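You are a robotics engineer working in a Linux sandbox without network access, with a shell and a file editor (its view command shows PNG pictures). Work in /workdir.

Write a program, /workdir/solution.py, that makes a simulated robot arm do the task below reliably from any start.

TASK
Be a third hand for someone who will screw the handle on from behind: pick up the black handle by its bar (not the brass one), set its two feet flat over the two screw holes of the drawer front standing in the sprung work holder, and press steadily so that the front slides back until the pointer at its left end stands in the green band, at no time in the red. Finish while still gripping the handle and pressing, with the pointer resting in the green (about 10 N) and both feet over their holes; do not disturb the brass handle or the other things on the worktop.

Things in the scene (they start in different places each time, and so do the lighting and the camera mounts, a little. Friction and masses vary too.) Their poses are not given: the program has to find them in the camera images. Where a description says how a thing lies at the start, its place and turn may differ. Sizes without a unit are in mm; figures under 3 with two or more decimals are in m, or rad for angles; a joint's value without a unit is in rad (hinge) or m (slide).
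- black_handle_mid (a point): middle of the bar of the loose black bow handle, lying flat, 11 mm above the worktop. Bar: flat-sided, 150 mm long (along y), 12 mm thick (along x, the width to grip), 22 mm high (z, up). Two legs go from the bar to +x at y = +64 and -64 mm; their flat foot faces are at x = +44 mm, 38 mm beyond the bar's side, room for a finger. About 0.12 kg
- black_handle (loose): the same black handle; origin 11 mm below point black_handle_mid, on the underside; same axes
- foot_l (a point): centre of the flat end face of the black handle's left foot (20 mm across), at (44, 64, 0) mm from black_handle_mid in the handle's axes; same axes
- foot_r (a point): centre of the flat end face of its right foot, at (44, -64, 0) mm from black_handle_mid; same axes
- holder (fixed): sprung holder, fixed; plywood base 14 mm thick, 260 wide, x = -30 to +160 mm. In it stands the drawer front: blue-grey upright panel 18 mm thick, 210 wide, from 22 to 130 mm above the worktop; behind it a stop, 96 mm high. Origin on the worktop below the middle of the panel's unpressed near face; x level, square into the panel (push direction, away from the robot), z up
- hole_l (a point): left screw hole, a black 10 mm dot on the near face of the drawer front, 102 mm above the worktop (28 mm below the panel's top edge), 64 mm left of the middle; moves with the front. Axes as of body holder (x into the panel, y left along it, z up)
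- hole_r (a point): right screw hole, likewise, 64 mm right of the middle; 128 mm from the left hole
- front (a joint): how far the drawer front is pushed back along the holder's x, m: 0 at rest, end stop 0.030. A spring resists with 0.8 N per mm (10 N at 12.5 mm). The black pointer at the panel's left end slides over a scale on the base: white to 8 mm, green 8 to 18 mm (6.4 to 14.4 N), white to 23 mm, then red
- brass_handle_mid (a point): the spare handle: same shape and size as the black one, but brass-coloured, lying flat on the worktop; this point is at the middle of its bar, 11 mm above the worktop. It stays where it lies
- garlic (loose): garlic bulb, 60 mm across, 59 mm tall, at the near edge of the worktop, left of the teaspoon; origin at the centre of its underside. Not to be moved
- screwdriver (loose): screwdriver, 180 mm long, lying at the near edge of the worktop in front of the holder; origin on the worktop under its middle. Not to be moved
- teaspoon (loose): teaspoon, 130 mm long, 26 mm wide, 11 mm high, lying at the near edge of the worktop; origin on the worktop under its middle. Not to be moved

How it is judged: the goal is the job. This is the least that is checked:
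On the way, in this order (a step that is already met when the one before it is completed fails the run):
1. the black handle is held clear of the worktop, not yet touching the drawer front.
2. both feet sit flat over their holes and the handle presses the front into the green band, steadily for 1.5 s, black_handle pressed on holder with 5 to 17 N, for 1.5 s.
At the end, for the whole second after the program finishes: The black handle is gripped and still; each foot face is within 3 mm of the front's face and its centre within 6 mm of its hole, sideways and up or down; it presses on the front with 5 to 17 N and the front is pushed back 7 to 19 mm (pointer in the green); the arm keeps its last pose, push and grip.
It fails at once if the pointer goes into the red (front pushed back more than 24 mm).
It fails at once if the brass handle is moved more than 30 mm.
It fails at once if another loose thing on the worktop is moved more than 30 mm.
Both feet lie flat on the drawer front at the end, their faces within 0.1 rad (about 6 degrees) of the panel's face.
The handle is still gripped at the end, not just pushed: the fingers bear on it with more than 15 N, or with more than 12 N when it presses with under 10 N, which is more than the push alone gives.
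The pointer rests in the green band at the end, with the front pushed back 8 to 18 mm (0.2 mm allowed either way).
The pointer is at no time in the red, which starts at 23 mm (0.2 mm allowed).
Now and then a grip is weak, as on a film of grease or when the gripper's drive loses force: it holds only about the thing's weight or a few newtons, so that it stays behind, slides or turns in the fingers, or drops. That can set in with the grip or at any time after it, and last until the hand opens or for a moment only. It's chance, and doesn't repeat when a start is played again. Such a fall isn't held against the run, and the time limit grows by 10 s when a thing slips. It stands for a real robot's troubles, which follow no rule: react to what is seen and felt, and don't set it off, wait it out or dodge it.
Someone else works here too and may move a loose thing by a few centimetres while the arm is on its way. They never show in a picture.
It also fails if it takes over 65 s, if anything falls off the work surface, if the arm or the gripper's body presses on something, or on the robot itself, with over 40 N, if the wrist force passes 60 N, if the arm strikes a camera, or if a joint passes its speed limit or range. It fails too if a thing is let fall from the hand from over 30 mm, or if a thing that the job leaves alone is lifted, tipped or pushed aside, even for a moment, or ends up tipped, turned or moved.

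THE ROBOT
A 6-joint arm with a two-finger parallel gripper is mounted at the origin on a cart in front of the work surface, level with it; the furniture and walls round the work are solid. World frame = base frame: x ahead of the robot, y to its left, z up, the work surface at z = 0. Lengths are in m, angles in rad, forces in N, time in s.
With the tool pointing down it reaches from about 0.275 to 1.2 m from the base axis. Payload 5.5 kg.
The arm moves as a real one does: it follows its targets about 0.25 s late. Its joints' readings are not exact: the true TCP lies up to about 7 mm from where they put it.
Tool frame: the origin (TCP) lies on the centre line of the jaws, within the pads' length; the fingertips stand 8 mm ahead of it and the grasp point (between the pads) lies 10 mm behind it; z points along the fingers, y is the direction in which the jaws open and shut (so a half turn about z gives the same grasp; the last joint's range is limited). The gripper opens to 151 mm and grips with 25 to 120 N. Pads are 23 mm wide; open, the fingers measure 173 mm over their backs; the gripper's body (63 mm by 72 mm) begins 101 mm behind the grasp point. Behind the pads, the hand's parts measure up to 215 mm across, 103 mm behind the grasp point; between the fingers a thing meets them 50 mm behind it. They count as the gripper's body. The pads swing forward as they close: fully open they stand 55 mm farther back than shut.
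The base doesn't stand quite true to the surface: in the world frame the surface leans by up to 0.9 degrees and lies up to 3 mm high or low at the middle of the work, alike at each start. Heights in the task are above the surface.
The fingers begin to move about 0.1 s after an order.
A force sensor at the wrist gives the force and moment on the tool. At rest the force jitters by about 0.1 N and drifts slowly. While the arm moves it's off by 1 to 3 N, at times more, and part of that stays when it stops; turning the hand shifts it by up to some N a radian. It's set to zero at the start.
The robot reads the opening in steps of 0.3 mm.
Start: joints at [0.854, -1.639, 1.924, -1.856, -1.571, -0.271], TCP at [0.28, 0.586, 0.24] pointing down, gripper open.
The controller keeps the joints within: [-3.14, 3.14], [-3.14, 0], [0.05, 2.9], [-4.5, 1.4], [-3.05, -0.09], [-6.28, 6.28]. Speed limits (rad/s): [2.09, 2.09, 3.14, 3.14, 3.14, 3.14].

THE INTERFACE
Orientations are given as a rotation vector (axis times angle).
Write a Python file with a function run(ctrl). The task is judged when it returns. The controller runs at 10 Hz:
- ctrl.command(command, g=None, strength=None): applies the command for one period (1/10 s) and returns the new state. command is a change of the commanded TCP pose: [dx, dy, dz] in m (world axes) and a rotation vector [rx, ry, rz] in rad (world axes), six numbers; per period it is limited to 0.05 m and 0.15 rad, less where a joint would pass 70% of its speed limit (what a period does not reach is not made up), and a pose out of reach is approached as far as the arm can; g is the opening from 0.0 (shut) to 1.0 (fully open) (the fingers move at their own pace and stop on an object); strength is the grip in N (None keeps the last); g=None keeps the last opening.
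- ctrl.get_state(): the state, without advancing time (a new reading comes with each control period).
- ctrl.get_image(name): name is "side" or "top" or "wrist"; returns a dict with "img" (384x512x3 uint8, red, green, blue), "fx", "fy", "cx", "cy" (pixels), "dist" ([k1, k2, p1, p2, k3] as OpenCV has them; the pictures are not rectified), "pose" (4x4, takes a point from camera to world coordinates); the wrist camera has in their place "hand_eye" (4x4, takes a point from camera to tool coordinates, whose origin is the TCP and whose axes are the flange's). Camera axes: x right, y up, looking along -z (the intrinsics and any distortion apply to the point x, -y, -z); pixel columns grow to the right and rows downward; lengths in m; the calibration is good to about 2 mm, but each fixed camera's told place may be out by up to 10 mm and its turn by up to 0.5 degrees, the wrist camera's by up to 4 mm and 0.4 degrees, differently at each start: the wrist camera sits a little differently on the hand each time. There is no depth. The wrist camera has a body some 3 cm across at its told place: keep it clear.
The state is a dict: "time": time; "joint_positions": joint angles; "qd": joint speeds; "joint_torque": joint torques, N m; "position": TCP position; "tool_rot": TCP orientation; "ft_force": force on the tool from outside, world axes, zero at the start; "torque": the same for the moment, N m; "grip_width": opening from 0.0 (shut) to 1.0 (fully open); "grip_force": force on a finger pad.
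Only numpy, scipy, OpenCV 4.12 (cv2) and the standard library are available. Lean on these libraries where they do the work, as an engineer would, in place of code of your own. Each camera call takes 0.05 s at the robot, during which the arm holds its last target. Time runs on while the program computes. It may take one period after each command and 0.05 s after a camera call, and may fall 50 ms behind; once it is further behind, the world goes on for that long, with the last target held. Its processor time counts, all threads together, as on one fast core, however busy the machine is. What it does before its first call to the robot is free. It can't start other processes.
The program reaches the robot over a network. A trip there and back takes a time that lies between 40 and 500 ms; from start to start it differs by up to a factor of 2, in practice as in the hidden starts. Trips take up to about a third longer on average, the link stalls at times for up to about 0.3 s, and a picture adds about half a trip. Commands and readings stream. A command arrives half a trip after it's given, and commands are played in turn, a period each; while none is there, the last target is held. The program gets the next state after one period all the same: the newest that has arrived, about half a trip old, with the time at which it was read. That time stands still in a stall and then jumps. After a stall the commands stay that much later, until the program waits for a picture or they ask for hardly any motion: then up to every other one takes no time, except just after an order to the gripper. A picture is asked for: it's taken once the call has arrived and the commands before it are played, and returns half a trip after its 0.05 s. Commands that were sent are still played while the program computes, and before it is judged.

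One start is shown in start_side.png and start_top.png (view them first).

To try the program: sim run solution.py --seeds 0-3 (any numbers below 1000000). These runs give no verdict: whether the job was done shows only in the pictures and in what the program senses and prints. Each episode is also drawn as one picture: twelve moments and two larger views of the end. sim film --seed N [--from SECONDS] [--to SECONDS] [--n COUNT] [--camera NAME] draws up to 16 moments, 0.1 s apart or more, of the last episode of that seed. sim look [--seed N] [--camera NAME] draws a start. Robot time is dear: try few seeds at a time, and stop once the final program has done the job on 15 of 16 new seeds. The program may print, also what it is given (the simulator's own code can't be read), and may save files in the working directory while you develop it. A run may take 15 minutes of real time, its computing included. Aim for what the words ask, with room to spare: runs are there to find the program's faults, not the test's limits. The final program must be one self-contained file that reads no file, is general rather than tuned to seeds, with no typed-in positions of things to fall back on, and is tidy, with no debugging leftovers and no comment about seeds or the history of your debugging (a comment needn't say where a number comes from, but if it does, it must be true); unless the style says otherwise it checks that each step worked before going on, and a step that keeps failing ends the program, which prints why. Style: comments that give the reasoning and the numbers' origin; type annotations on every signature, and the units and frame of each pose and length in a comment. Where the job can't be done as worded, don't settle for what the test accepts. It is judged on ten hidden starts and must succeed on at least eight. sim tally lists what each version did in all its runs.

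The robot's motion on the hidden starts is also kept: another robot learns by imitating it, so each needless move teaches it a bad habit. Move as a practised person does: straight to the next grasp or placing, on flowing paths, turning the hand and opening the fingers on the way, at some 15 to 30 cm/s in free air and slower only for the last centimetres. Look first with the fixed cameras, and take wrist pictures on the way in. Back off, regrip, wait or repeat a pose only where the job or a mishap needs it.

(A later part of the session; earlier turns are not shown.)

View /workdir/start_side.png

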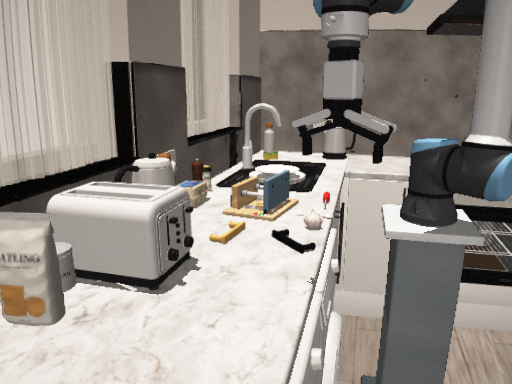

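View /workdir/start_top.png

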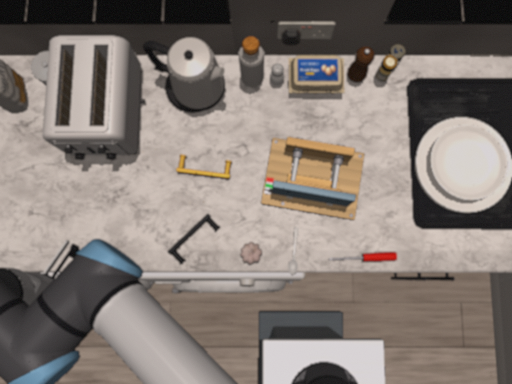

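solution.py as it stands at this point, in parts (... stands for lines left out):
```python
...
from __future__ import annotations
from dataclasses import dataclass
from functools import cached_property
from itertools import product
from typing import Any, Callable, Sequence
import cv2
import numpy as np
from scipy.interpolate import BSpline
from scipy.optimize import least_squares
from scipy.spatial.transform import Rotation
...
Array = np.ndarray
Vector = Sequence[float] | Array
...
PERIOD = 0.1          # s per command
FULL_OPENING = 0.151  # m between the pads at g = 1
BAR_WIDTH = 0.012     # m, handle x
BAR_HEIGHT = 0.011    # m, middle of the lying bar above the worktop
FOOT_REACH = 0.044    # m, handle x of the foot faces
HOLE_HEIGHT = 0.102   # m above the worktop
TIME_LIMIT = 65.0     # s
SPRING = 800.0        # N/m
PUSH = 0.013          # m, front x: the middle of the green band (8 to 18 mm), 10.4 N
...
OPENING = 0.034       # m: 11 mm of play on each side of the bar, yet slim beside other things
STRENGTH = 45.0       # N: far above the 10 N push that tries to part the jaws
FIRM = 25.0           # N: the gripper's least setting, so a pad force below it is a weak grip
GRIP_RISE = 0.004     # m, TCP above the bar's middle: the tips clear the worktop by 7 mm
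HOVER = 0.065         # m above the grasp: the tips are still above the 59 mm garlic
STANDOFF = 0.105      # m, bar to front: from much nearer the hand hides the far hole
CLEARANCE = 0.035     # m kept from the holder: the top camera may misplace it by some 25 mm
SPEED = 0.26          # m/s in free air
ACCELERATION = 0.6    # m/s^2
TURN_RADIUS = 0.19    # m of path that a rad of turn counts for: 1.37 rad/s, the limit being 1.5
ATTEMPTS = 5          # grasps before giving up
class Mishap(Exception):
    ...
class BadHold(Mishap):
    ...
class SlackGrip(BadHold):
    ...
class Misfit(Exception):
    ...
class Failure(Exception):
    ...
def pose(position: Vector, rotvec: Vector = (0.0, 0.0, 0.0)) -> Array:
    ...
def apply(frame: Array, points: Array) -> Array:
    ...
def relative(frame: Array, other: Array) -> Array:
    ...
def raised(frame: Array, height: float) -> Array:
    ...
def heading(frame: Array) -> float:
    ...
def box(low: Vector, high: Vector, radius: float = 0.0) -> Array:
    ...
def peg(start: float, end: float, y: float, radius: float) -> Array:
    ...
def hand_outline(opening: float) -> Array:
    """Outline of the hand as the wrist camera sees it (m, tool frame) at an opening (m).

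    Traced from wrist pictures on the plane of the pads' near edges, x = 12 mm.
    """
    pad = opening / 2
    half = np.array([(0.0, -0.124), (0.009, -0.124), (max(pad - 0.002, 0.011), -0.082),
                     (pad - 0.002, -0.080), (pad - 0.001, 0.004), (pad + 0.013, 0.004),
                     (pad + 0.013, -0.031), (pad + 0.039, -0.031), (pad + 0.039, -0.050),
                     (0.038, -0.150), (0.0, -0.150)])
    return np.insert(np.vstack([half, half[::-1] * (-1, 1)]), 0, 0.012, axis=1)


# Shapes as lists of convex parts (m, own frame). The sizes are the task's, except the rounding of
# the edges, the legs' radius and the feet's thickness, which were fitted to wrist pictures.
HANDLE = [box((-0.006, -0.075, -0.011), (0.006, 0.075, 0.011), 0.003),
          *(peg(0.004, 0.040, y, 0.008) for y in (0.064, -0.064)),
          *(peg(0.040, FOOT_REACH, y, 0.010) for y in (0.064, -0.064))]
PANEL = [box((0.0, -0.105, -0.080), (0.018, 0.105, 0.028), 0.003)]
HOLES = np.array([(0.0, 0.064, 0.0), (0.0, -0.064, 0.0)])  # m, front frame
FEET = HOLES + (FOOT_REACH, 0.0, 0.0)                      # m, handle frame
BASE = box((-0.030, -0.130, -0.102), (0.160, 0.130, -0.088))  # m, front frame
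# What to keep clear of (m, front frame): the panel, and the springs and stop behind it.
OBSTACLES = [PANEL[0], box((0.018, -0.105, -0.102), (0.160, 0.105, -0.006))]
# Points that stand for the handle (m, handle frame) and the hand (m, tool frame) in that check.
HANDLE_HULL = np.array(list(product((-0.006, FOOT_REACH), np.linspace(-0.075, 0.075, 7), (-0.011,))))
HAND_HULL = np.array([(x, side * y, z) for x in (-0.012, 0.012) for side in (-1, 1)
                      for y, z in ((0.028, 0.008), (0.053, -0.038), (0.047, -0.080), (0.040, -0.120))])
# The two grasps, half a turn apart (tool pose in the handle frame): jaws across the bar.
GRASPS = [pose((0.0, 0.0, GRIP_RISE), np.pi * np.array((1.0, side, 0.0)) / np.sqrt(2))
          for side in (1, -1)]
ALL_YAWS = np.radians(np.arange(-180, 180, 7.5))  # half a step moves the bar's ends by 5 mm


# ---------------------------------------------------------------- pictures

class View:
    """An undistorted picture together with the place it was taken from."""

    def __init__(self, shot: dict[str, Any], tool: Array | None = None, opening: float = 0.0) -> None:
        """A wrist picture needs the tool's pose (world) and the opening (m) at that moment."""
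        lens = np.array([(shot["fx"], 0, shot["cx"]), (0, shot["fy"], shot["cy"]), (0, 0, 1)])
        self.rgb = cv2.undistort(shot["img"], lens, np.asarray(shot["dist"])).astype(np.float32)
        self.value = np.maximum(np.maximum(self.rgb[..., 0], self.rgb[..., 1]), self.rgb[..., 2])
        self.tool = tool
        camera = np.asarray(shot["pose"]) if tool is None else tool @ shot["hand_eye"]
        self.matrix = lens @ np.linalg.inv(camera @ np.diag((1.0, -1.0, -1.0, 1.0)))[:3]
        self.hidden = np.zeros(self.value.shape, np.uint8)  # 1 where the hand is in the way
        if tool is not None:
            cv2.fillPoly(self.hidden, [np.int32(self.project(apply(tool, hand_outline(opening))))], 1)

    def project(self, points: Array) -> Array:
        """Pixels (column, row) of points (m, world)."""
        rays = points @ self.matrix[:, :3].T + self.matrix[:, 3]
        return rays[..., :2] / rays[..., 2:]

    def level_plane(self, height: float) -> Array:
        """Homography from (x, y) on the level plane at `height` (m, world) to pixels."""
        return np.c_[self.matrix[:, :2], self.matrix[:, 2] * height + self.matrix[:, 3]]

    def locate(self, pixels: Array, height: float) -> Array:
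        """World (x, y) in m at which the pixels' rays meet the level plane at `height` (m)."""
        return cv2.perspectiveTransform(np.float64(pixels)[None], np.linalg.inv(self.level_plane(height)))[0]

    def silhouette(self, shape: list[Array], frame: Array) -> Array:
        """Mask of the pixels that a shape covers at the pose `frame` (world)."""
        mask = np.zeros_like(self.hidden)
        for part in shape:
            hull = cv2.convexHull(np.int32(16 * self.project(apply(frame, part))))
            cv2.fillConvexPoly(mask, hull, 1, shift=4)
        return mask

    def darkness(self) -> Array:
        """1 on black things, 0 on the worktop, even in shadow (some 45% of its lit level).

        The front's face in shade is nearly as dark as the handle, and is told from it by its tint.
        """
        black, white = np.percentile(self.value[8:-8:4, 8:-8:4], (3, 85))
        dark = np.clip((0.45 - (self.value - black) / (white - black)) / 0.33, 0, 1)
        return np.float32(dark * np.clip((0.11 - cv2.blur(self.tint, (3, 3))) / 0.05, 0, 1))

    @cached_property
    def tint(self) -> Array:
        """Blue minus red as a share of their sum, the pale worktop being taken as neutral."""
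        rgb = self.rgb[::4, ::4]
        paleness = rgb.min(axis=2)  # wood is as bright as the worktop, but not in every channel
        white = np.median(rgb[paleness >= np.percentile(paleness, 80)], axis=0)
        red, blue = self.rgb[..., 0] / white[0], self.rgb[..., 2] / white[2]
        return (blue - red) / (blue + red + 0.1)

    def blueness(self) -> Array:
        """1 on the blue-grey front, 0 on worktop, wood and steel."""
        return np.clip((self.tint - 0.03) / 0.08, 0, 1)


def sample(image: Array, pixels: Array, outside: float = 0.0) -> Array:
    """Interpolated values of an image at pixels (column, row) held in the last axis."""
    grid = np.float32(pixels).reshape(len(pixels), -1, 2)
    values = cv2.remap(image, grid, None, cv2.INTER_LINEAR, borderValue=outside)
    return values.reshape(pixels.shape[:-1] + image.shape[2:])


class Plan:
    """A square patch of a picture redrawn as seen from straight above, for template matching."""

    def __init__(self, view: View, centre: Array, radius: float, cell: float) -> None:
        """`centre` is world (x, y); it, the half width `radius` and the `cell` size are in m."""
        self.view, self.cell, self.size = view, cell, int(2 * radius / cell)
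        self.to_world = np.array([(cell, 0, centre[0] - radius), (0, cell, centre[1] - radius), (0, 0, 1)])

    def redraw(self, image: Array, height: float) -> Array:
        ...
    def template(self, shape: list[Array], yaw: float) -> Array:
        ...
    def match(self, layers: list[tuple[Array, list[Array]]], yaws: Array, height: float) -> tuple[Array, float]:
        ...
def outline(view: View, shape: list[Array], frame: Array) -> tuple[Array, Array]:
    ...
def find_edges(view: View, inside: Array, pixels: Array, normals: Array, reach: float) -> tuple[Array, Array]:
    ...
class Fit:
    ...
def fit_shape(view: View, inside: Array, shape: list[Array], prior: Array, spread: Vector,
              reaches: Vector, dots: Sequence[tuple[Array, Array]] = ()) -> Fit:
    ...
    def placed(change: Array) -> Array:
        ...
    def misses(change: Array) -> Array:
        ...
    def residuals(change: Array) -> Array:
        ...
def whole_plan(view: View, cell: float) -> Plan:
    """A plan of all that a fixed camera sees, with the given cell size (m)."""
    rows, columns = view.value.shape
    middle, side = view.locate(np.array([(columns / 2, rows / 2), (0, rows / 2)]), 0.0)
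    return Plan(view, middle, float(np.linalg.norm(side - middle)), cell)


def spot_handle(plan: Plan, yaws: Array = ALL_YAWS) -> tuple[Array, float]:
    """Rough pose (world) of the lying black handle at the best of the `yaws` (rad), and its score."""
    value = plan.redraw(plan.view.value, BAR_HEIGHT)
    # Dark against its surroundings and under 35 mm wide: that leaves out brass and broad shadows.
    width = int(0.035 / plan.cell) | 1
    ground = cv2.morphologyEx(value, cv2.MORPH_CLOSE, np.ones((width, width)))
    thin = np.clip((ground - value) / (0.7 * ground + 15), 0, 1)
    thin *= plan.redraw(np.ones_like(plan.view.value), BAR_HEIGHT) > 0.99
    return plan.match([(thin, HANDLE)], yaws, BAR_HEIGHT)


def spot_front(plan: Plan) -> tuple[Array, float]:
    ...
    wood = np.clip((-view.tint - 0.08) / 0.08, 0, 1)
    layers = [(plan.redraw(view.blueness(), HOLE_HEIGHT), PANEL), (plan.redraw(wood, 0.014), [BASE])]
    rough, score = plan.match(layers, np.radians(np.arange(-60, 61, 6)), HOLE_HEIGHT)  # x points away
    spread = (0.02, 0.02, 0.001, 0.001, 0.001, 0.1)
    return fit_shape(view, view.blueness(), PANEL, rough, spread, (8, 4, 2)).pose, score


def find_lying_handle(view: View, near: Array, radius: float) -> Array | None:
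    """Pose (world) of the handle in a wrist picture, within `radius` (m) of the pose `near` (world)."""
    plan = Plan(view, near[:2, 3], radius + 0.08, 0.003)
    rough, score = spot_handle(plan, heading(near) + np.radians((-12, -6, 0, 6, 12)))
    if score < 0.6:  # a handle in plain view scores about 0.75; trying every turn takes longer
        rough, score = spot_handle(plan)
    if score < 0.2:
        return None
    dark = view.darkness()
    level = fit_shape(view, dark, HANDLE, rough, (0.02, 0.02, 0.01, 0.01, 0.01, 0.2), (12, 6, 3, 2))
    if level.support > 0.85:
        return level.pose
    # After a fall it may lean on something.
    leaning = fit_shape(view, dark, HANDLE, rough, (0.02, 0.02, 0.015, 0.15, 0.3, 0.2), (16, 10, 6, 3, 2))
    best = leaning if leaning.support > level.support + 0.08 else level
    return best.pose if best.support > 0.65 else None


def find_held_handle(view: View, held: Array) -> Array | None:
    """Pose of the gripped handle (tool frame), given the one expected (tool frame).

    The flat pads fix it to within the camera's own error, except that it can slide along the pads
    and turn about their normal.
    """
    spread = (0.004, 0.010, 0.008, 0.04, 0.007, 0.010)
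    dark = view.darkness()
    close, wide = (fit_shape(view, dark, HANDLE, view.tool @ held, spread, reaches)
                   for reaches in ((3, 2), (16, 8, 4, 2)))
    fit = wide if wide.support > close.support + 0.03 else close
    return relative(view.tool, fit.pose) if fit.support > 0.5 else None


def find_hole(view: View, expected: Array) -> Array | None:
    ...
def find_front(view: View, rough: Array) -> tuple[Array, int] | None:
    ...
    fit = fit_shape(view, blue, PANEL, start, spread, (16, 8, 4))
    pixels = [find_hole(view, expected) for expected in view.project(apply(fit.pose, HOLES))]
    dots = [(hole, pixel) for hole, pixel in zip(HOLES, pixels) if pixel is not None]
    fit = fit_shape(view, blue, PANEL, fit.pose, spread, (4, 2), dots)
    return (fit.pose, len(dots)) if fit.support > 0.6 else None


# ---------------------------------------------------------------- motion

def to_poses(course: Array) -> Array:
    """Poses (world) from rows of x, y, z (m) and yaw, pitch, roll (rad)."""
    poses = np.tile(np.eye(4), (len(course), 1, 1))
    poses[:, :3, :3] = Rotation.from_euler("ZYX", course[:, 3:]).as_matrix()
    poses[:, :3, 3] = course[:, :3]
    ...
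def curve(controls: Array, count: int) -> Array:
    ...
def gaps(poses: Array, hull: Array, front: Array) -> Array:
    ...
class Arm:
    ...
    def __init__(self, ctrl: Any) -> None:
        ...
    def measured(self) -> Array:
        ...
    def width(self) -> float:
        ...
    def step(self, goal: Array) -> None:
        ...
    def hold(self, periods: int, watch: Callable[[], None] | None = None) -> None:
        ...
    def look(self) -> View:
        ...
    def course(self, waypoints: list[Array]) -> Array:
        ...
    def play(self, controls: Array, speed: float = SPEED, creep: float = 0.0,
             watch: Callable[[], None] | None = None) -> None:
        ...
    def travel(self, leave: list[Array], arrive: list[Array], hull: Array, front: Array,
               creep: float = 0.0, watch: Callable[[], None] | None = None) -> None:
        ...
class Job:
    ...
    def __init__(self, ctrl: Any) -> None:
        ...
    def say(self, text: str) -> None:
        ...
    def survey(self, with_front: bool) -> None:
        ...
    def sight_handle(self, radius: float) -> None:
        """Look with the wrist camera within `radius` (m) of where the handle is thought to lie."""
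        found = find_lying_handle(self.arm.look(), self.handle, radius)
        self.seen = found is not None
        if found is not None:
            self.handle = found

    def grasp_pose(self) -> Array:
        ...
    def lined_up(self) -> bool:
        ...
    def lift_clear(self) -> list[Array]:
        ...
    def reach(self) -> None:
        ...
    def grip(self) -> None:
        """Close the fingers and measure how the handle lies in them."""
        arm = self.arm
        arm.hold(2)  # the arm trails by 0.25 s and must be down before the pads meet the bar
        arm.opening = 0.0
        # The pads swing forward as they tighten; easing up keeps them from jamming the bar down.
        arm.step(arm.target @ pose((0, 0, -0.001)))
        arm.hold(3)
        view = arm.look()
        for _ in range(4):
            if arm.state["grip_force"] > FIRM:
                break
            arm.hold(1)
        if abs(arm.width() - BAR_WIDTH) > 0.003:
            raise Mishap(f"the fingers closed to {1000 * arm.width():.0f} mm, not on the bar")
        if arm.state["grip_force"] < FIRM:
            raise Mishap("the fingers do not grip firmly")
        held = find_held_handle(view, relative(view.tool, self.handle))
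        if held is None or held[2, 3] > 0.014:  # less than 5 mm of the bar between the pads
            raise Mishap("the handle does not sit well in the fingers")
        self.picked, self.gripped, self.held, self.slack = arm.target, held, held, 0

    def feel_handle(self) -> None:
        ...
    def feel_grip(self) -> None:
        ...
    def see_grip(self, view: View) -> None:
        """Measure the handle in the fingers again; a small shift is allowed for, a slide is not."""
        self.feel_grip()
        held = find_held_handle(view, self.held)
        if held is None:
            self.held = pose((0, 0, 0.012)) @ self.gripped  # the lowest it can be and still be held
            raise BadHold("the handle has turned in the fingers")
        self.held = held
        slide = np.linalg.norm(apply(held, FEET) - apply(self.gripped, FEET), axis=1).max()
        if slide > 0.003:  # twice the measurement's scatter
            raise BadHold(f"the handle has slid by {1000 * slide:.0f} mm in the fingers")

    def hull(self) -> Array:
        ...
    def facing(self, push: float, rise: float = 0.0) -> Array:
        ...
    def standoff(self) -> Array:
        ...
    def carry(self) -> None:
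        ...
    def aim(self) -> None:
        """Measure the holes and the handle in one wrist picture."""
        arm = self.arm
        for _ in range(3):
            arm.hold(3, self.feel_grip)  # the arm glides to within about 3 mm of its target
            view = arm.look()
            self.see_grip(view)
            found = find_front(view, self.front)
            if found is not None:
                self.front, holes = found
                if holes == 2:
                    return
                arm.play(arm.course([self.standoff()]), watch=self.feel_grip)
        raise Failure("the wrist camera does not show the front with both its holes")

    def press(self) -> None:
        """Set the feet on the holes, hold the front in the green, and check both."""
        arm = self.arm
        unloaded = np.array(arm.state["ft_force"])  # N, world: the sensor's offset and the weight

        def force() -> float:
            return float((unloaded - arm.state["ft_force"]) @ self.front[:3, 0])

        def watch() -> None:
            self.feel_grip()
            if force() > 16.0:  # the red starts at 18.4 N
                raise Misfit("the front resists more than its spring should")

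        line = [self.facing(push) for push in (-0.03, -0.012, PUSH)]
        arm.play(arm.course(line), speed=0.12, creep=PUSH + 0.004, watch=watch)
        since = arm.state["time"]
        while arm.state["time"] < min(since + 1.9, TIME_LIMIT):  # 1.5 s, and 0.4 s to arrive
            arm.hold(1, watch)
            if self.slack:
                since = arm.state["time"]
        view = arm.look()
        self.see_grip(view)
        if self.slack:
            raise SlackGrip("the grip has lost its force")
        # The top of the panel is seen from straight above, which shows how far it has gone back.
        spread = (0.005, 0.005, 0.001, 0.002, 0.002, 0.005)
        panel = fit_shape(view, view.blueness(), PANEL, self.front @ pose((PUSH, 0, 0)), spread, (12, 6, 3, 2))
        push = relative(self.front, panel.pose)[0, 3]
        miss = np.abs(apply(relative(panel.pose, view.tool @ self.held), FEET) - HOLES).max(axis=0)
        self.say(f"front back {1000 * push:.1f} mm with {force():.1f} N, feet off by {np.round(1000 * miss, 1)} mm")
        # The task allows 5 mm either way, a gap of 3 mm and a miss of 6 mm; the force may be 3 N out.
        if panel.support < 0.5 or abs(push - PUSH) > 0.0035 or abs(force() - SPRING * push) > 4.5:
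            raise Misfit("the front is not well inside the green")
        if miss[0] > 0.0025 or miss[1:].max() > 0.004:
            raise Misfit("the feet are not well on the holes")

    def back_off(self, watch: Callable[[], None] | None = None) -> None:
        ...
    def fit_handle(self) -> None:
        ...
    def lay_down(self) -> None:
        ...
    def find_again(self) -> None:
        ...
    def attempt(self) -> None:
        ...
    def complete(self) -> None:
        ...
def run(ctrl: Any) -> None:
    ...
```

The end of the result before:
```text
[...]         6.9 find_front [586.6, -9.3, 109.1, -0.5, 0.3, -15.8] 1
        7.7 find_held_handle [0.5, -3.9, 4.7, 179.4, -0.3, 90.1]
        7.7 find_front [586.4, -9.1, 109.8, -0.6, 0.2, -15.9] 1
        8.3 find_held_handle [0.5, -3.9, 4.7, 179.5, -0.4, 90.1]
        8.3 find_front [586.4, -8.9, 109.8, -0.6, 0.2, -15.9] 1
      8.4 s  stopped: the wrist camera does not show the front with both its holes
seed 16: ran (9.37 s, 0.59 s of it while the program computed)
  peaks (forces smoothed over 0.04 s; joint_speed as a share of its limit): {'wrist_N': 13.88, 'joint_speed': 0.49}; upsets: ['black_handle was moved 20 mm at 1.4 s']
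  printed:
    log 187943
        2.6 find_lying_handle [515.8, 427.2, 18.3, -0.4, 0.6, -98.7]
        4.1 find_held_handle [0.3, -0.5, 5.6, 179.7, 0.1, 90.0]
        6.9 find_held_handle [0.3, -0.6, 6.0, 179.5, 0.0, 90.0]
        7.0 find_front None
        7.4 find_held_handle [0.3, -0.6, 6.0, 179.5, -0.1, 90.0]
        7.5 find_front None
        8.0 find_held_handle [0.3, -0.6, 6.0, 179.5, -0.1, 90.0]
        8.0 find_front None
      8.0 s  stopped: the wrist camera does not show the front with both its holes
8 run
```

```bash
cd /workdir/dev; cat > t6.py <<'E'
import sys,pickle,time,glob; sys.path.insert(0,'..')
import solution
from solution import *
np.set_printoptions(precision=1,suppress=True,linewidth=200)
def show(T): return None if T is None else np.r_[T[:3,3]*1000,Rotation.from_matrix(T[:3,:3]).as_euler('xyz',degrees=True)]
_f=solution.fit_shape; S=[]
def f(*a):
    r=_f(*a); S.append((a[3],r)); return r
solution.fit_shape=f
ims=[]
for t in sys.argv[1:] or [x[5:11] for x in sorted(glob.glob('logs/*'))]:
    L=pickle.load(open(f'logs/{t}.pkl','rb'))
    for e in L:
        if e[0]=='img': im=e
        if e[0]=='call' and e[1]=='find_front':
            v=View(im[2],e[2],.012); S.clear(); t0=time.process_time(); r=find_front(v,e[3][0]); print(t,show(e[3][0]),r and (show(r[0]),r[1]),[round(s[1].support,2) for s in S],round(time.process_time()-t0,3))
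            a=v.rgb[:,:,::-1].astype(np.uint8).copy(); b=a.copy()
            for T,c in ((e[3][0],(255,0,0)),(S[0][0],(0,255,0)),(S[-1][1].pose,(0,0,255))):
                cv2.drawContours(b,cv2.findContours(v.silhouette(PANEL,T),0,1)[0],-1,c,1)
            cv2.drawContours(b,cv2.findContours(v.hidden,1,1)[0],-1,(255,0,255),1)
            ims.append(np.hstack([a,b,cv2.cvtColor(np.uint8(v.blueness()*255),8)])); break
if len(ims)<6: cv2.imwrite('../m.png',np.vstack(ims))
E
python3 t6.py 176343 113284 187943
```

View /workdir/m.png

```text
176343 [612.4   5.3 101.8  -0.   -0.    9.6] (array([599.2,  25.8, 107.1,  -0.4,   0.2,   9.2]), 0) [0.64, 0.64] 0.027
113284 [586.5  -2.9 102.    0.   -0.  -15.7] (array([586.6,  -9.3, 109.1,  -0.5,   0.3, -15.8]), 1) [0.67, 0.67] 0.025
187943 [565.6  -2.8 101.8   0.   -0.   -5.1] None [0.49, 0.52] 0.027
```

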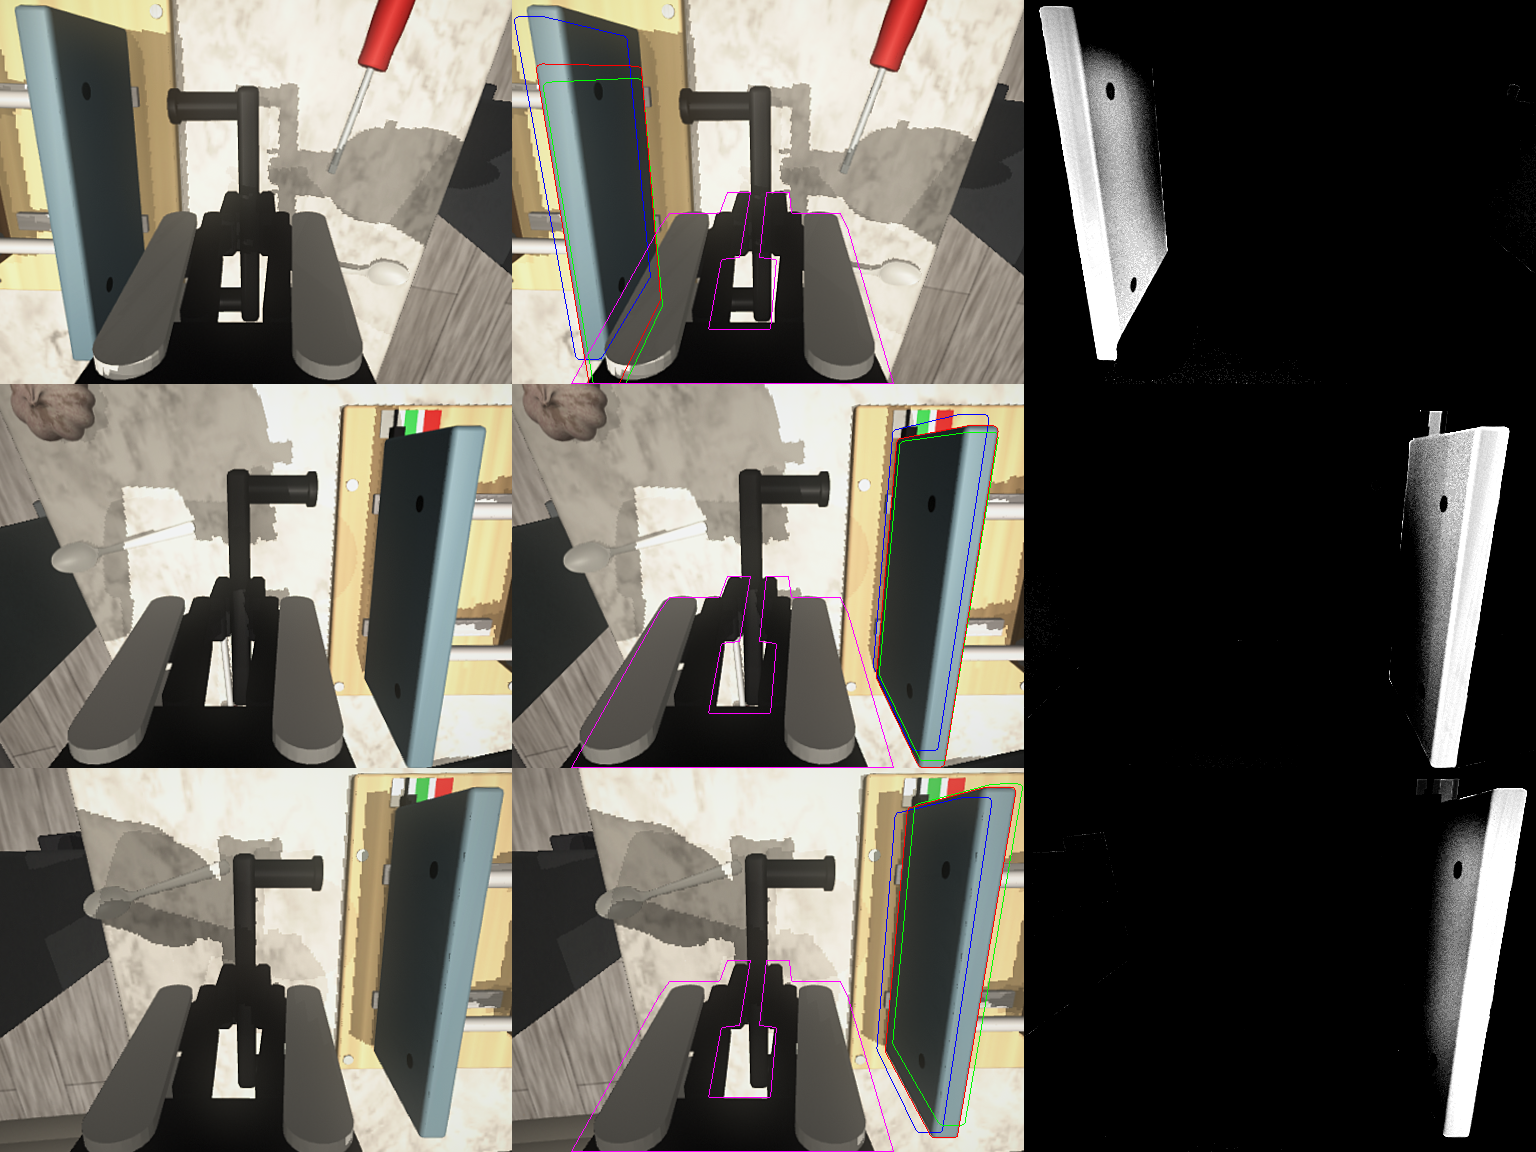

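```bash
cd /workdir; python3 - <<'E'
s=open('solution.py').read()
def rep(a,b,n=1):
    global s
    assert s.count(a)>=1,a
    s=s.replace(a,b)
a=s.index('    def darkness(self)'); b=s.index('    @cached_property\n    def tint')
s=s[:a]+'''    @cached_property
    def shade(self) -> Array:
        """Brightness on a scale from the picture's blacks (0) to the lit worktop (1)."""
        black, white = np.percentile(self.value[8:-8:4, 8:-8:4], (3, 85))
        return np.float32((self.value - black) / (white - black))

'''+s[b:]
a=s.index('    def blueness(self)'); b=s.index('def sample(')
s=s[:a]+'''    def blueness(self) -> Array:
        """1 on blue-grey, 0 on worktop, wood and steel."""
        return np.clip((self.tint - 0.03) / 0.08, 0, 1)

    def like_handle(self) -> Array:
        """1 on black, 0 on the worktop, even in shadow (a shade of about 0.45), and on dark blue."""
        dark = np.clip((0.45 - self.shade) / 0.33, 0, 1)
        return dark * np.clip((0.11 - cv2.blur(self.tint, (3, 3))) / 0.05, 0, 1)

    def like_panel(self) -> Array:
        """1 on blue-grey, and 0.65 on anything dark, since glare takes the tint off the shaded face."""
        return np.maximum(self.blueness(), 0.65 * np.clip((0.45 - self.shade) / 0.18, 0, 1))


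'''+s[b:]
rep("view.darkness()","view.like_handle()")
rep("panel = fit_shape(view, view.blueness()","panel = fit_shape(view, view.like_panel()")
a=s.index('def find_held_handle'); b=s.index('# ---------------------------------------------------------------- motion')
s=s[:a]+'''def find_held_handle(view: View, expected: Array, known: bool) -> Array | None:
    """Pose of the gripped handle (tool frame) near the one `expected` (tool frame).

    If that was `known` from an earlier picture, it stands unless a moved handle fits clearly better:
    against the dark front too little of the outline shows to measure the pose anew.
    """
    dark, prior = view.like_handle(), view.tool @ expected
    # Between the flat pads it can only slide and turn about their normal; the rest is camera error.
    spread = np.array((0.004, 0.010, 0.008, 0.04, 0.007, 0.010))
    fit = max((fit_shape(view, dark, HANDLE, prior, spread, reaches) for reaches in ((4, 2), (16, 8, 4, 2))),
              key=lambda fit: fit.support)
    if known:
        unmoved = fit_shape(view, dark, HANDLE, prior, spread / 20, (2, 2))
        if unmoved.support > fit.support - 0.04:
            fit = unmoved
    return relative(view.tool, fit.pose) if fit.support > 0.45 else None


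def find_hole(view: View, expected: Array) -> Array | None:
    """Pixel at the middle of the black dot within 8 px of the pixel `expected`, if one shows."""
    grid = np.round(expected) + np.dstack(np.meshgrid(np.arange(-24, 25), np.arange(-24, 25)))
    value = cv2.GaussianBlur(sample(view.value, grid), (3, 3), 0)
    # The dot is under 13 px wide. Glare may leave it only a fifth darker than the face round it.
    depth = cv2.morphologyEx(value, cv2.MORPH_BLACKHAT, np.ones((15, 15)))
    _, peak, _, (column, row) = cv2.minMaxLoc(depth[16:33, 16:33])
    _, labels, stats, _ = cv2.connectedComponentsWithStats(np.uint8(depth > peak / 2))
    label = labels[row + 16, column + 16]
    width, height, area = stats[label, 2:]
    if peak < 5 or area < 20 or width > 14 or height > 24:
        return None
    return np.average(grid[labels == label], weights=depth[labels == label] - peak / 2, axis=0)


def find_front(view: View, rough: Array) -> tuple[Array, bool] | None:
    """Pose (world) of the front in a wrist picture, and whether the holes confirm it."""
    inside = view.like_panel()
    # Slide the expected silhouette over the picture first: `rough` (world) may be 50 px out.
    evidence = np.pad((inside - 0.4) * (1 - view.hidden), 50)
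    scores = cv2.matchTemplate(np.float32(evidence), np.float32(view.silhouette(PANEL, rough)), cv2.TM_CCORR)
    pixel = view.project(rough[:3, 3]) + cv2.minMaxLoc(scores)[3] - 50
    start = pose((*view.locate(pixel[None], rough[2, 3])[0], rough[2, 3]), (0, 0, heading(rough)))
    spread = (0.02, 0.02, 0.01, 0.015, 0.015, 0.1)  # the worktop leans by up to 0.016 rad
    fit = fit_shape(view, inside, PANEL, start, spread, (20, 10, 4))
    pixels = [find_hole(view, expected) for expected in view.project(apply(fit.pose, HOLES))]
    dots = [(hole, pixel) for hole, pixel in zip(HOLES, pixels) if pixel is not None]
    fit = fit_shape(view, inside, PANEL, fit.pose, spread, (4, 2), dots)
    agreeing = sum(np.linalg.norm(view.project(apply(fit.pose, hole)) - pixel) < 1.0 for hole, pixel in dots)
    if fit.support < 0.5:
        return None
    # One hole will do if nearly all the outline fits too, since that also gives the scale.
    return fit.pose, bool(agreeing == 2 or (agreeing == 1 and fit.support > 0.85))


'''+s[b:]
rep("relative(view.tool, self.handle))","relative(view.tool, self.handle), known=False)")
rep("find_held_handle(view, self.held)","find_held_handle(view, self.held, known=True)")
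rep('''self.front, holes = found
                if holes == 2:''','''self.front, confirmed = found
                if confirmed:''')
rep("the front with both its holes","the front and its holes")
open('solution.py','w').write(s)
E
sed -i 's/def w(\*a):/def w(*a,**k):/; s/r=f(\*a);/r=f(*a,**k);/' dev/harness.txt
cd dev; cat > t7.py <<'E'
import sys,pickle,time,glob; sys.path.insert(0,'..')
import solution
from solution import *
np.set_printoptions(precision=1,suppress=True,linewidth=200)
_f=solution.fit_shape; S=[]
def f(*a):
    r=_f(*a); S.append(r.support); return r
solution.fit_shape=f
rng=np.random.default_rng(0)
def aug(sh,k):
    sh=dict(sh); im=sh['img']/255.
    if k>0:
        b=cv2.GaussianBlur(np.clip(im-.5,0,1)*2,(0,0),25); im=im+k*b*(1-im)+rng.normal(0,.006,im.shape)
    if k<0: im=im*.55+rng.normal(0,.008,im.shape)
    sh['img']=np.uint8(np.clip(im,0,1)*255); return sh
def dev(a,b,P): return np.linalg.norm(apply(a,P)-apply(b,P),axis=1).max()*1000
for t in sys.argv[1:] or [x[5:11] for x in sorted(glob.glob('logs/*'))]:
    L=pickle.load(open(f'logs/{t}.pkl','rb')); C={}
    for e in L:
        if e[0]=='img': im=e
        if e[0]=='call': C.setdefault(e[1],[]).append((im[2],)+e[2:])
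    if 'find_front' not in C: continue
    ref=None
    for k in (0,.15,-1):
        o=[]; sh,_,_,r0=C['spot_handle'][0]; v=View(aug(sh,k)); h,s=spot_handle(whole_plan(v,.004)); F0,s2=spot_front(whole_plan(v,.007))
        o.append('top %.2f %.2f'%(s,s2))
        sh,T,a,r=C['find_lying_handle'][0]; S.clear(); h=find_lying_handle(View(aug(sh,k),T,.034),h,.08); o.append('lying %s %.2f'%(h is not None and '%.1f'%dev(h,r,FEET),max(S)))
        H=C['find_held_handle']; sh,T,a,r=H[0]; S.clear(); g=find_held_handle(View(aug(sh,k),T,.012),a[0],False); o.append('grip %.1f %.2f'%(dev(g,r,FEET),max(S))); p=g
        for sh,T,a,r in H[1:3]:
            S.clear(); p2=find_held_handle(View(aug(sh,k),T,.012),p,True); o.append('held %s %.2f/%.2f'%(p2 is not None and '%.1f'%dev(p2,g,FEET),max(S[:2]),S[2])); p=p if p2 is None else p2
        sh2,T2,a,r=C['find_front'][0]; S.clear(); F=find_front(View(aug(sh2,k),T2,.012),F0)
        if ref is None: ref=F[0]
        o.append('front %s %.2f'%(F and ('%.1f'%dev(F[0],ref,HOLES),F[1]),S[-1]))
        if F and len(H)>2 and len(C['find_front'])<len(H) and H[2][0] is not C['find_front'][min(1,len(C['find_front'])-1)][0]:
            v=View(aug(sh,k),T,.012); pf=_f(v,v.like_panel(),PANEL,F[0]@pose((PUSH,0,0)),(0.005, 0.005, 0.001, 0.002, 0.002, 0.005),(12,6,3,2))
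            o.append('press %s %.2f miss %s'%(relative(F[0],pf.pose)[:3,3]*1000,pf.support,np.abs(apply(relative(pf.pose,T@p),FEET)-HOLES).max(0)*1000))
        print(t,'%5.2f'%k,' | '.join(o))
E
python3 t7.py
```

```text
023489  0.00 top 0.67 0.78 | lying 0.0 0.99 | grip 0.0 0.92 | held 0.1 0.92/0.92 | held 0.3 0.93/0.92 | front ('0.0', True) 0.99 | press [13.   0.4  0.1] 0.94 miss [0.3 0.4 0.4]
023489  0.15 top 0.61 0.67 | lying 0.1 0.99 | grip 0.1 0.92 | held 0.1 0.92/0.92 | held 0.3 0.92/0.92 | front ('0.0', True) 0.95 | press [13.   0.4  0. ] 0.93 miss [0.3 0.4 0.5]
023489 -1.00 top 0.62 0.76 | lying 0.0 0.99 | grip 0.2 0.91 | held 0.1 0.93/0.92 | held 0.2 0.94/0.94 | front ('0.0', True) 0.97 | press [13.   0.4  0.1] 0.94 miss [0.3 0.4 0.4]
113284  0.00 top 0.58 0.42 | lying 0.0 0.98 | grip 0.0 0.91 | held 0.1 0.91/0.91 | held 0.2 0.90/0.90 | front ('0.0', True) 0.96
113284  0.15 top 0.53 0.39 | lying 0.1 0.98 | grip 0.0 0.91 | held 0.1 0.91/0.91 | held 0.2 0.90/0.90 | front ('0.2', True) 0.96
113284 -1.00 top 0.53 0.44 | lying 0.1 0.97 | grip 0.1 0.91 | held 0.1 0.91/0.91 | held 0.2 0.90/0.90 | front ('0.2', True) 0.97
168080  0.00 top 0.67 0.78 | lying 0.0 1.00 | grip 0.0 0.90 | held 0.2 0.93/0.93 | held 0.2 0.92/0.91 | front ('0.0', True) 0.98 | press [12.9  0.7 -0. ] 0.93 miss [0.3 0.7 0.2]
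168080  0.15 top 0.61 0.72 | lying 0.1 1.00 | grip 0.0 0.91 | held 0.2 0.93/0.93 | held 0.2 0.91/0.90 | front ('0.0', True) 0.96 | press [12.9  0.7 -0. ] 0.92 miss [0.3 0.7 0.3]
168080 -1.00 top 0.62 0.77 | lying 0.0 1.00 | grip 0.1 0.93 | held 0.2 0.94/0.94 | held 0.2 0.93/0.91 | front ('0.0', True) 0.97 | press [12.9  0.7 -0. ] 0.93 miss [0.3 0.8 0.2]
170880  0.00 top 0.63 0.77 | lying 0.0 0.98 | grip 0.1 0.89 | held 0.1 0.89/0.89 | held 0.2 0.89/0.88 | front ('0.0', True) 1.00 | press [12.5  0.3  0. ] 0.94 miss [0.3 0.3 0.3]
170880  0.15 top 0.56 0.64 | lying 0.0 0.98 | grip 0.0 0.90 | held 0.1 0.89/0.89 | held 0.2 0.89/0.88 | front ('0.0', True) 1.00 | press [12.6  0.3 -0. ] 0.94 miss [0.3 0.3 0.3]
170880 -1.00 top 0.58 0.75 | lying 0.0 0.98 | grip 0.0 0.90 | held 0.1 0.89/0.89 | held 0.2 0.89/0.89 | front ('0.0', True) 1.00 | press [12.5  0.3  0. ] 0.95 miss [0.4 0.3 0.3]
176343  0.00 top 0.73 0.78 | lying 0.0 0.92 | grip 0.1 0.85 | held 0.3 0.86/0.86 | held 0.3 0.86/0.86 | front ('0.0', True) 1.00
176343  0.15 top 0.67 0.64 | lying 0.0 0.92 | grip 0.1 0.85 | held 0.2 0.86/0.86 | held 0.3 0.86/0.86 | front ('0.1', True) 1.00
176343 -1.00 top 0.68 0.74 | lying 0.0 0.92 | grip 0.1 0.85 | held 0.3 0.86/0.86 | held 0.3 0.86/0.86 | front ('0.1', True) 1.00
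187943  0.00 top 0.74 0.76 | lying 0.0 1.00 | grip 0.0 0.88 | held 0.2 0.91/0.91 | held 0.3 0.91/0.91 | front ('0.0', True) 0.97
187943  0.15 top 0.68 0.58 | lying 0.0 1.00 | grip 0.0 0.89 | held 0.2 0.91/0.91 | held 0.3 0.91/0.91 | front ('0.1', True) 0.97
187943 -1.00 top 0.69 0.71 | lying 0.0 1.00 | grip 0.0 0.88 | held 0.2 0.91/0.91 | held 0.3 0.91/0.91 | front ('0.2', True) 0.97
367386  0.00 top 0.72 0.67 | lying 0.0 1.00 | grip 0.1 0.87 | held 0.2 0.88/0.88 | held 0.1 0.75/0.75 | front ('0.0', True) 0.97 | press [13.   0.1  0.1] 0.90 miss [0.2 0.1 0.1]
367386  0.15 top 0.66 0.50 | lying 0.0 1.00 | grip 0.0 0.87 | held 0.2 0.88/0.88 | held 0.1 0.75/0.75 | front ('0.1', True) 0.97 | press [12.9  0.1  0.1] 0.90 miss [0.2 0.1 0. ]
367386 -1.00 top 0.66 0.63 | lying 0.0 1.00 | grip 0.0 0.87 | held 0.2 0.88/0.88 | held 0.1 0.75/0.74 | front ('0.1', True) 0.97 | press [13.   0.1  0.1] 0.90 miss [0.1 0.1 0.2]
403778  0.00 top 0.66 0.59 | lying 0.0 0.96 | grip 0.0 0.79 | held 0.4 0.80/0.79 | held 0.2 0.79/0.79 | front ('0.0', True) 1.00 | press [12.8  1.2  0.1] 0.93 miss [0.4 1.2 0.4]
403778  0.15 top 0.60 0.42 | lying 0.0 0.96 | grip 0.0 0.79 | held 0.4 0.80/0.79 | held 0.3 0.69/0.68 | front ('0.1', True) 1.00 | press [12.7  1.1  0.2] 0.92 miss [0.4 1.2 0.5]
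403778 -1.00 top 0.61 0.59 | lying 0.0 0.96 | grip 0.2 0.81 | held 0.4 0.83/0.81 | held 0.4 0.78/0.78 | front ('0.0', True) 1.00 | press [12.8  1.1  0.1] 0.94 miss [0.4 1.2 0.3]
444936  0.00 top 0.62 0.53 | lying 0.0 0.95 | grip 0.0 0.88 | held 0.2 0.87/0.87 | held 0.4 0.87/0.87 | front ('0.0', True) 1.00 | press [12.6  0.4 -0.1] 0.94 miss [0.2 0.5 0.2]
444936  0.15 top 0.58 0.49 | lying 0.0 0.95 | grip 0.0 0.88 | held 0.2 0.87/0.87 | held 0.4 0.87/0.87 | front ('0.0', True) 1.00 | press [12.6  0.5 -0.1] 0.94 miss [0.2 0.5 0.2]
444936 -1.00 top 0.56 0.53 | lying 0.1 0.96 | grip 0.0 0.89 | held 0.2 0.89/0.89 | held 0.4 0.86/0.87 | front ('0.1', True) 1.00 | press [12.6  0.5 -0.1] 0.95 miss [0.2 0.5 0.1]
459742  0.00 top 0.68 0.79 | lying 0.0 0.94 | grip 0.0 0.88 | held 0.2 0.87/0.87 | held 0.2 0.87/0.87 | front ('0.0', True) 0.99 | press [13.   0.8 -0.7] 0.94 miss [0.2 0.7 1. ]
459742  0.15 top 0.63 0.76 | lying 0.0 0.94 | grip 0.0 0.88 | held 0.2 0.87/0.87 | held 0.2 0.87/0.87 | front ('0.0', True) 1.00 | press [13.   0.8 -0.7] 0.94 miss [0.2 0.7 1. ]
459742 -1.00 top 0.64 0.79 | lying 0.0 0.94 | grip 0.0 0.88 | held 0.2 0.87/0.87 | held 0.2 0.87/0.87 | front ('0.0', True) 0.99 | press [13.   0.8 -0.7] 0.94 miss [0.3 0.7 1. ]
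643720  0.00 top 0.72 0.79 | lying 0.0 0.96 | grip 0.3 0.86 | held 0.2 0.89/0.88 | held 0.1 0.87/0.87 | front ('0.0', True) 0.98 | press [12.8  0.9 -0.2] 0.93 miss [0.3 0.9 0.2]
643720  0.15 top 0.66 0.73 | lying 0.0 0.96 | grip 0.4 0.86 | held 0.2 0.89/0.88 | held 0.1 0.86/0.87 | front ('0.0', True) 0.99 | press [12.8  0.9 -0.2] 0.93 miss [0.3 0.8 0.2]
643720 -1.00 top 0.66 0.79 | lying 0.1 0.97 | grip 0.3 0.89 | held 0.2 0.90/0.89 | held 0.1 0.89/0.88 | front ('0.0', True) 0.98 | press [12.8  0.8 -0.2] 0.94 miss [0.3 0.9 0.2]
708317  0.00 top 0.73 0.63 | lying 0.0 0.99 | grip 0.0 0.92 | held 0.1 0.92/0.92 | held 0.6 0.92/0.90 | front ('0.0', True) 0.96 | press [13. -0.  0.] 0.00 miss [ 24.5 367.1  92. ]
708317  0.15 top 0.66 0.44 | lying 0.0 0.99 | grip 0.1 0.92 | held 0.1 0.92/0.92 | held 0.6 0.92/0.90 | front ('0.0', True) 0.96 | press [13.  0.  0.] 0.00 miss [ 24.5 367.1  92.1]
708317 -1.00 top 0.67 0.61 | lying 0.0 0.99 | grip 0.1 0.93 | held 0.1 0.93/0.93 | held 0.6 0.92/0.90 | front ('0.0', True) 0.96 | press [13.  0.  0.] 0.00 miss [ 24.5 367.   92.1]
724949  0.00 top 0.74 0.81 | lying 0.0 1.00 | grip 0.2 0.91 | held 0.1 0.92/0.92 | held 0.3 0.92/0.91 | front ('0.0', True) 0.99 | press [12.9  0.3 -0. ] 0.94 miss [0.3 0.4 0.3]
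724949  0.15 top 0.68 0.66 | lying 0.1 1.00 | grip 0.2 0.91 | held 0.1 0.92/0.92 | held 0.3 0.89/0.88 | front ('0.3', True) 0.97 | press [12.9  0.4 -0.2] 0.90 miss [0.3 0.4 0.5]
724949 -1.00 top 0.69 0.79 | lying 0.1 1.00 | grip 0.2 0.94 | held 0.1 0.92/0.93 | held 0.2 0.93/0.91 | front ('0.1', True) 0.97 | press [12.9  0.4 -0.1] 0.93 miss [0.3 0.4 0.4]
807252  0.00 top 0.72 0.80 | lying 0.0 0.94 | grip 0.0 0.85 | held 0.2 0.86/0.85 | held 0.1 0.85/0.85 | front ('0.0', True) 1.00 | press [12.8  1.1  0.4] 0.92 miss [0.2 0.9 0.7]
807252  0.15 top 0.68 0.75 | lying 0.1 0.95 | grip 0.1 0.85 | held 0.2 0.86/0.85 | held 0.1 0.85/0.84 | front ('0.1', True) 1.00 | press [12.8  1.1  0.4] 0.92 miss [0.2 0.9 0.7]
807252 -1.00 top 0.68 0.78 | lying 0.1 0.95 | grip 0.0 0.87 | held 0.2 0.87/0.86 | held 0.1 0.85/0.85 | front ('0.0', True) 1.00 | press [12.8  1.1  0.4] 0.93 miss [0.2 0.9 0.7]
907801  0.00 top 0.71 0.76 | lying 0.0 0.96 | grip 0.0 0.88 | held 0.2 0.87/0.87 | held 0.2 0.83/0.82 | front ('0.0', True) 0.98 | press [12.6  0.6  0. ] 0.94 miss [0.3 0.6 0.1]
907801  0.15 top 0.66 0.70 | lying 0.0 0.95 | grip 0.0 0.88 | held 0.2 0.87/0.87 | held 0.2 0.78/0.78 | front ('0.0', True) 0.98 | press [12.6  0.6  0.1] 0.94 miss [0.3 0.6 0.1]
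907801 -1.00 top 0.67 0.76 | lying 0.1 0.97 | grip 0.0 0.89 | held 0.2 0.87/0.87 | held 0.2 0.83/0.84 | front ('0.1', True) 0.98 | press [12.6  0.5  0.1] 0.94 miss [0.3 0.6 0.1]
988225  0.00 top 0.69 0.76 | lying 0.0 0.97 | grip 0.0 0.83 | held 0.2 0.85/0.86 | held 0.3 0.86/0.86 | front ('0.0', True) 0.99 | press [12.7  0.7  0.3] 0.94 miss [0.3 0.8 0.6]
988225  0.15 top 0.64 0.67 | lying 0.1 0.97 | grip 0.1 0.82 | held 0.2 0.86/0.85 | held 0.3 0.85/0.85 | front ('0.1', True) 0.99 | press [12.7  0.7  0.3] 0.94 miss [0.3 0.8 0.6]
988225 -1.00 top 0.63 0.73 | lying 0.1 0.97 | grip 0.1 0.84 | held 0.2 0.87/0.88 | held 0.3 0.83/0.84 | front ('0.1', True) 0.99 | press [12.7  0.7  0.3] 0.94 miss [0.3 0.8 0.6]
994806  0.00 top 0.62 0.68 | lying 0.0 0.94 | grip 0.1 0.90 | held 0.1 0.90/0.90 | held 0.1 0.90/0.90 | front ('0.0', True) 0.97 | press [12.9  0.6  0.1] 0.89 miss [0.  0.6 0.2]
994806  0.15 top 0.56 0.59 | lying 0.0 0.94 | grip 0.1 0.90 | held 0.1 0.90/0.90 | held 0.1 0.89/0.89 | front ('0.0', True) 0.97 | press [12.8  0.6  0.2] 0.89 miss [0.  0.5 0.2]
994806 -1.00 top 0.57 0.67 | lying 0.0 0.94 | grip 0.0 0.90 | held 0.1 0.90/0.90 | held 0.2 0.90/0.90 | front ('0.1', True) 0.97 | press [12.9  0.6  0.1] 0.90 miss [0.  0.5 0.1]
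```

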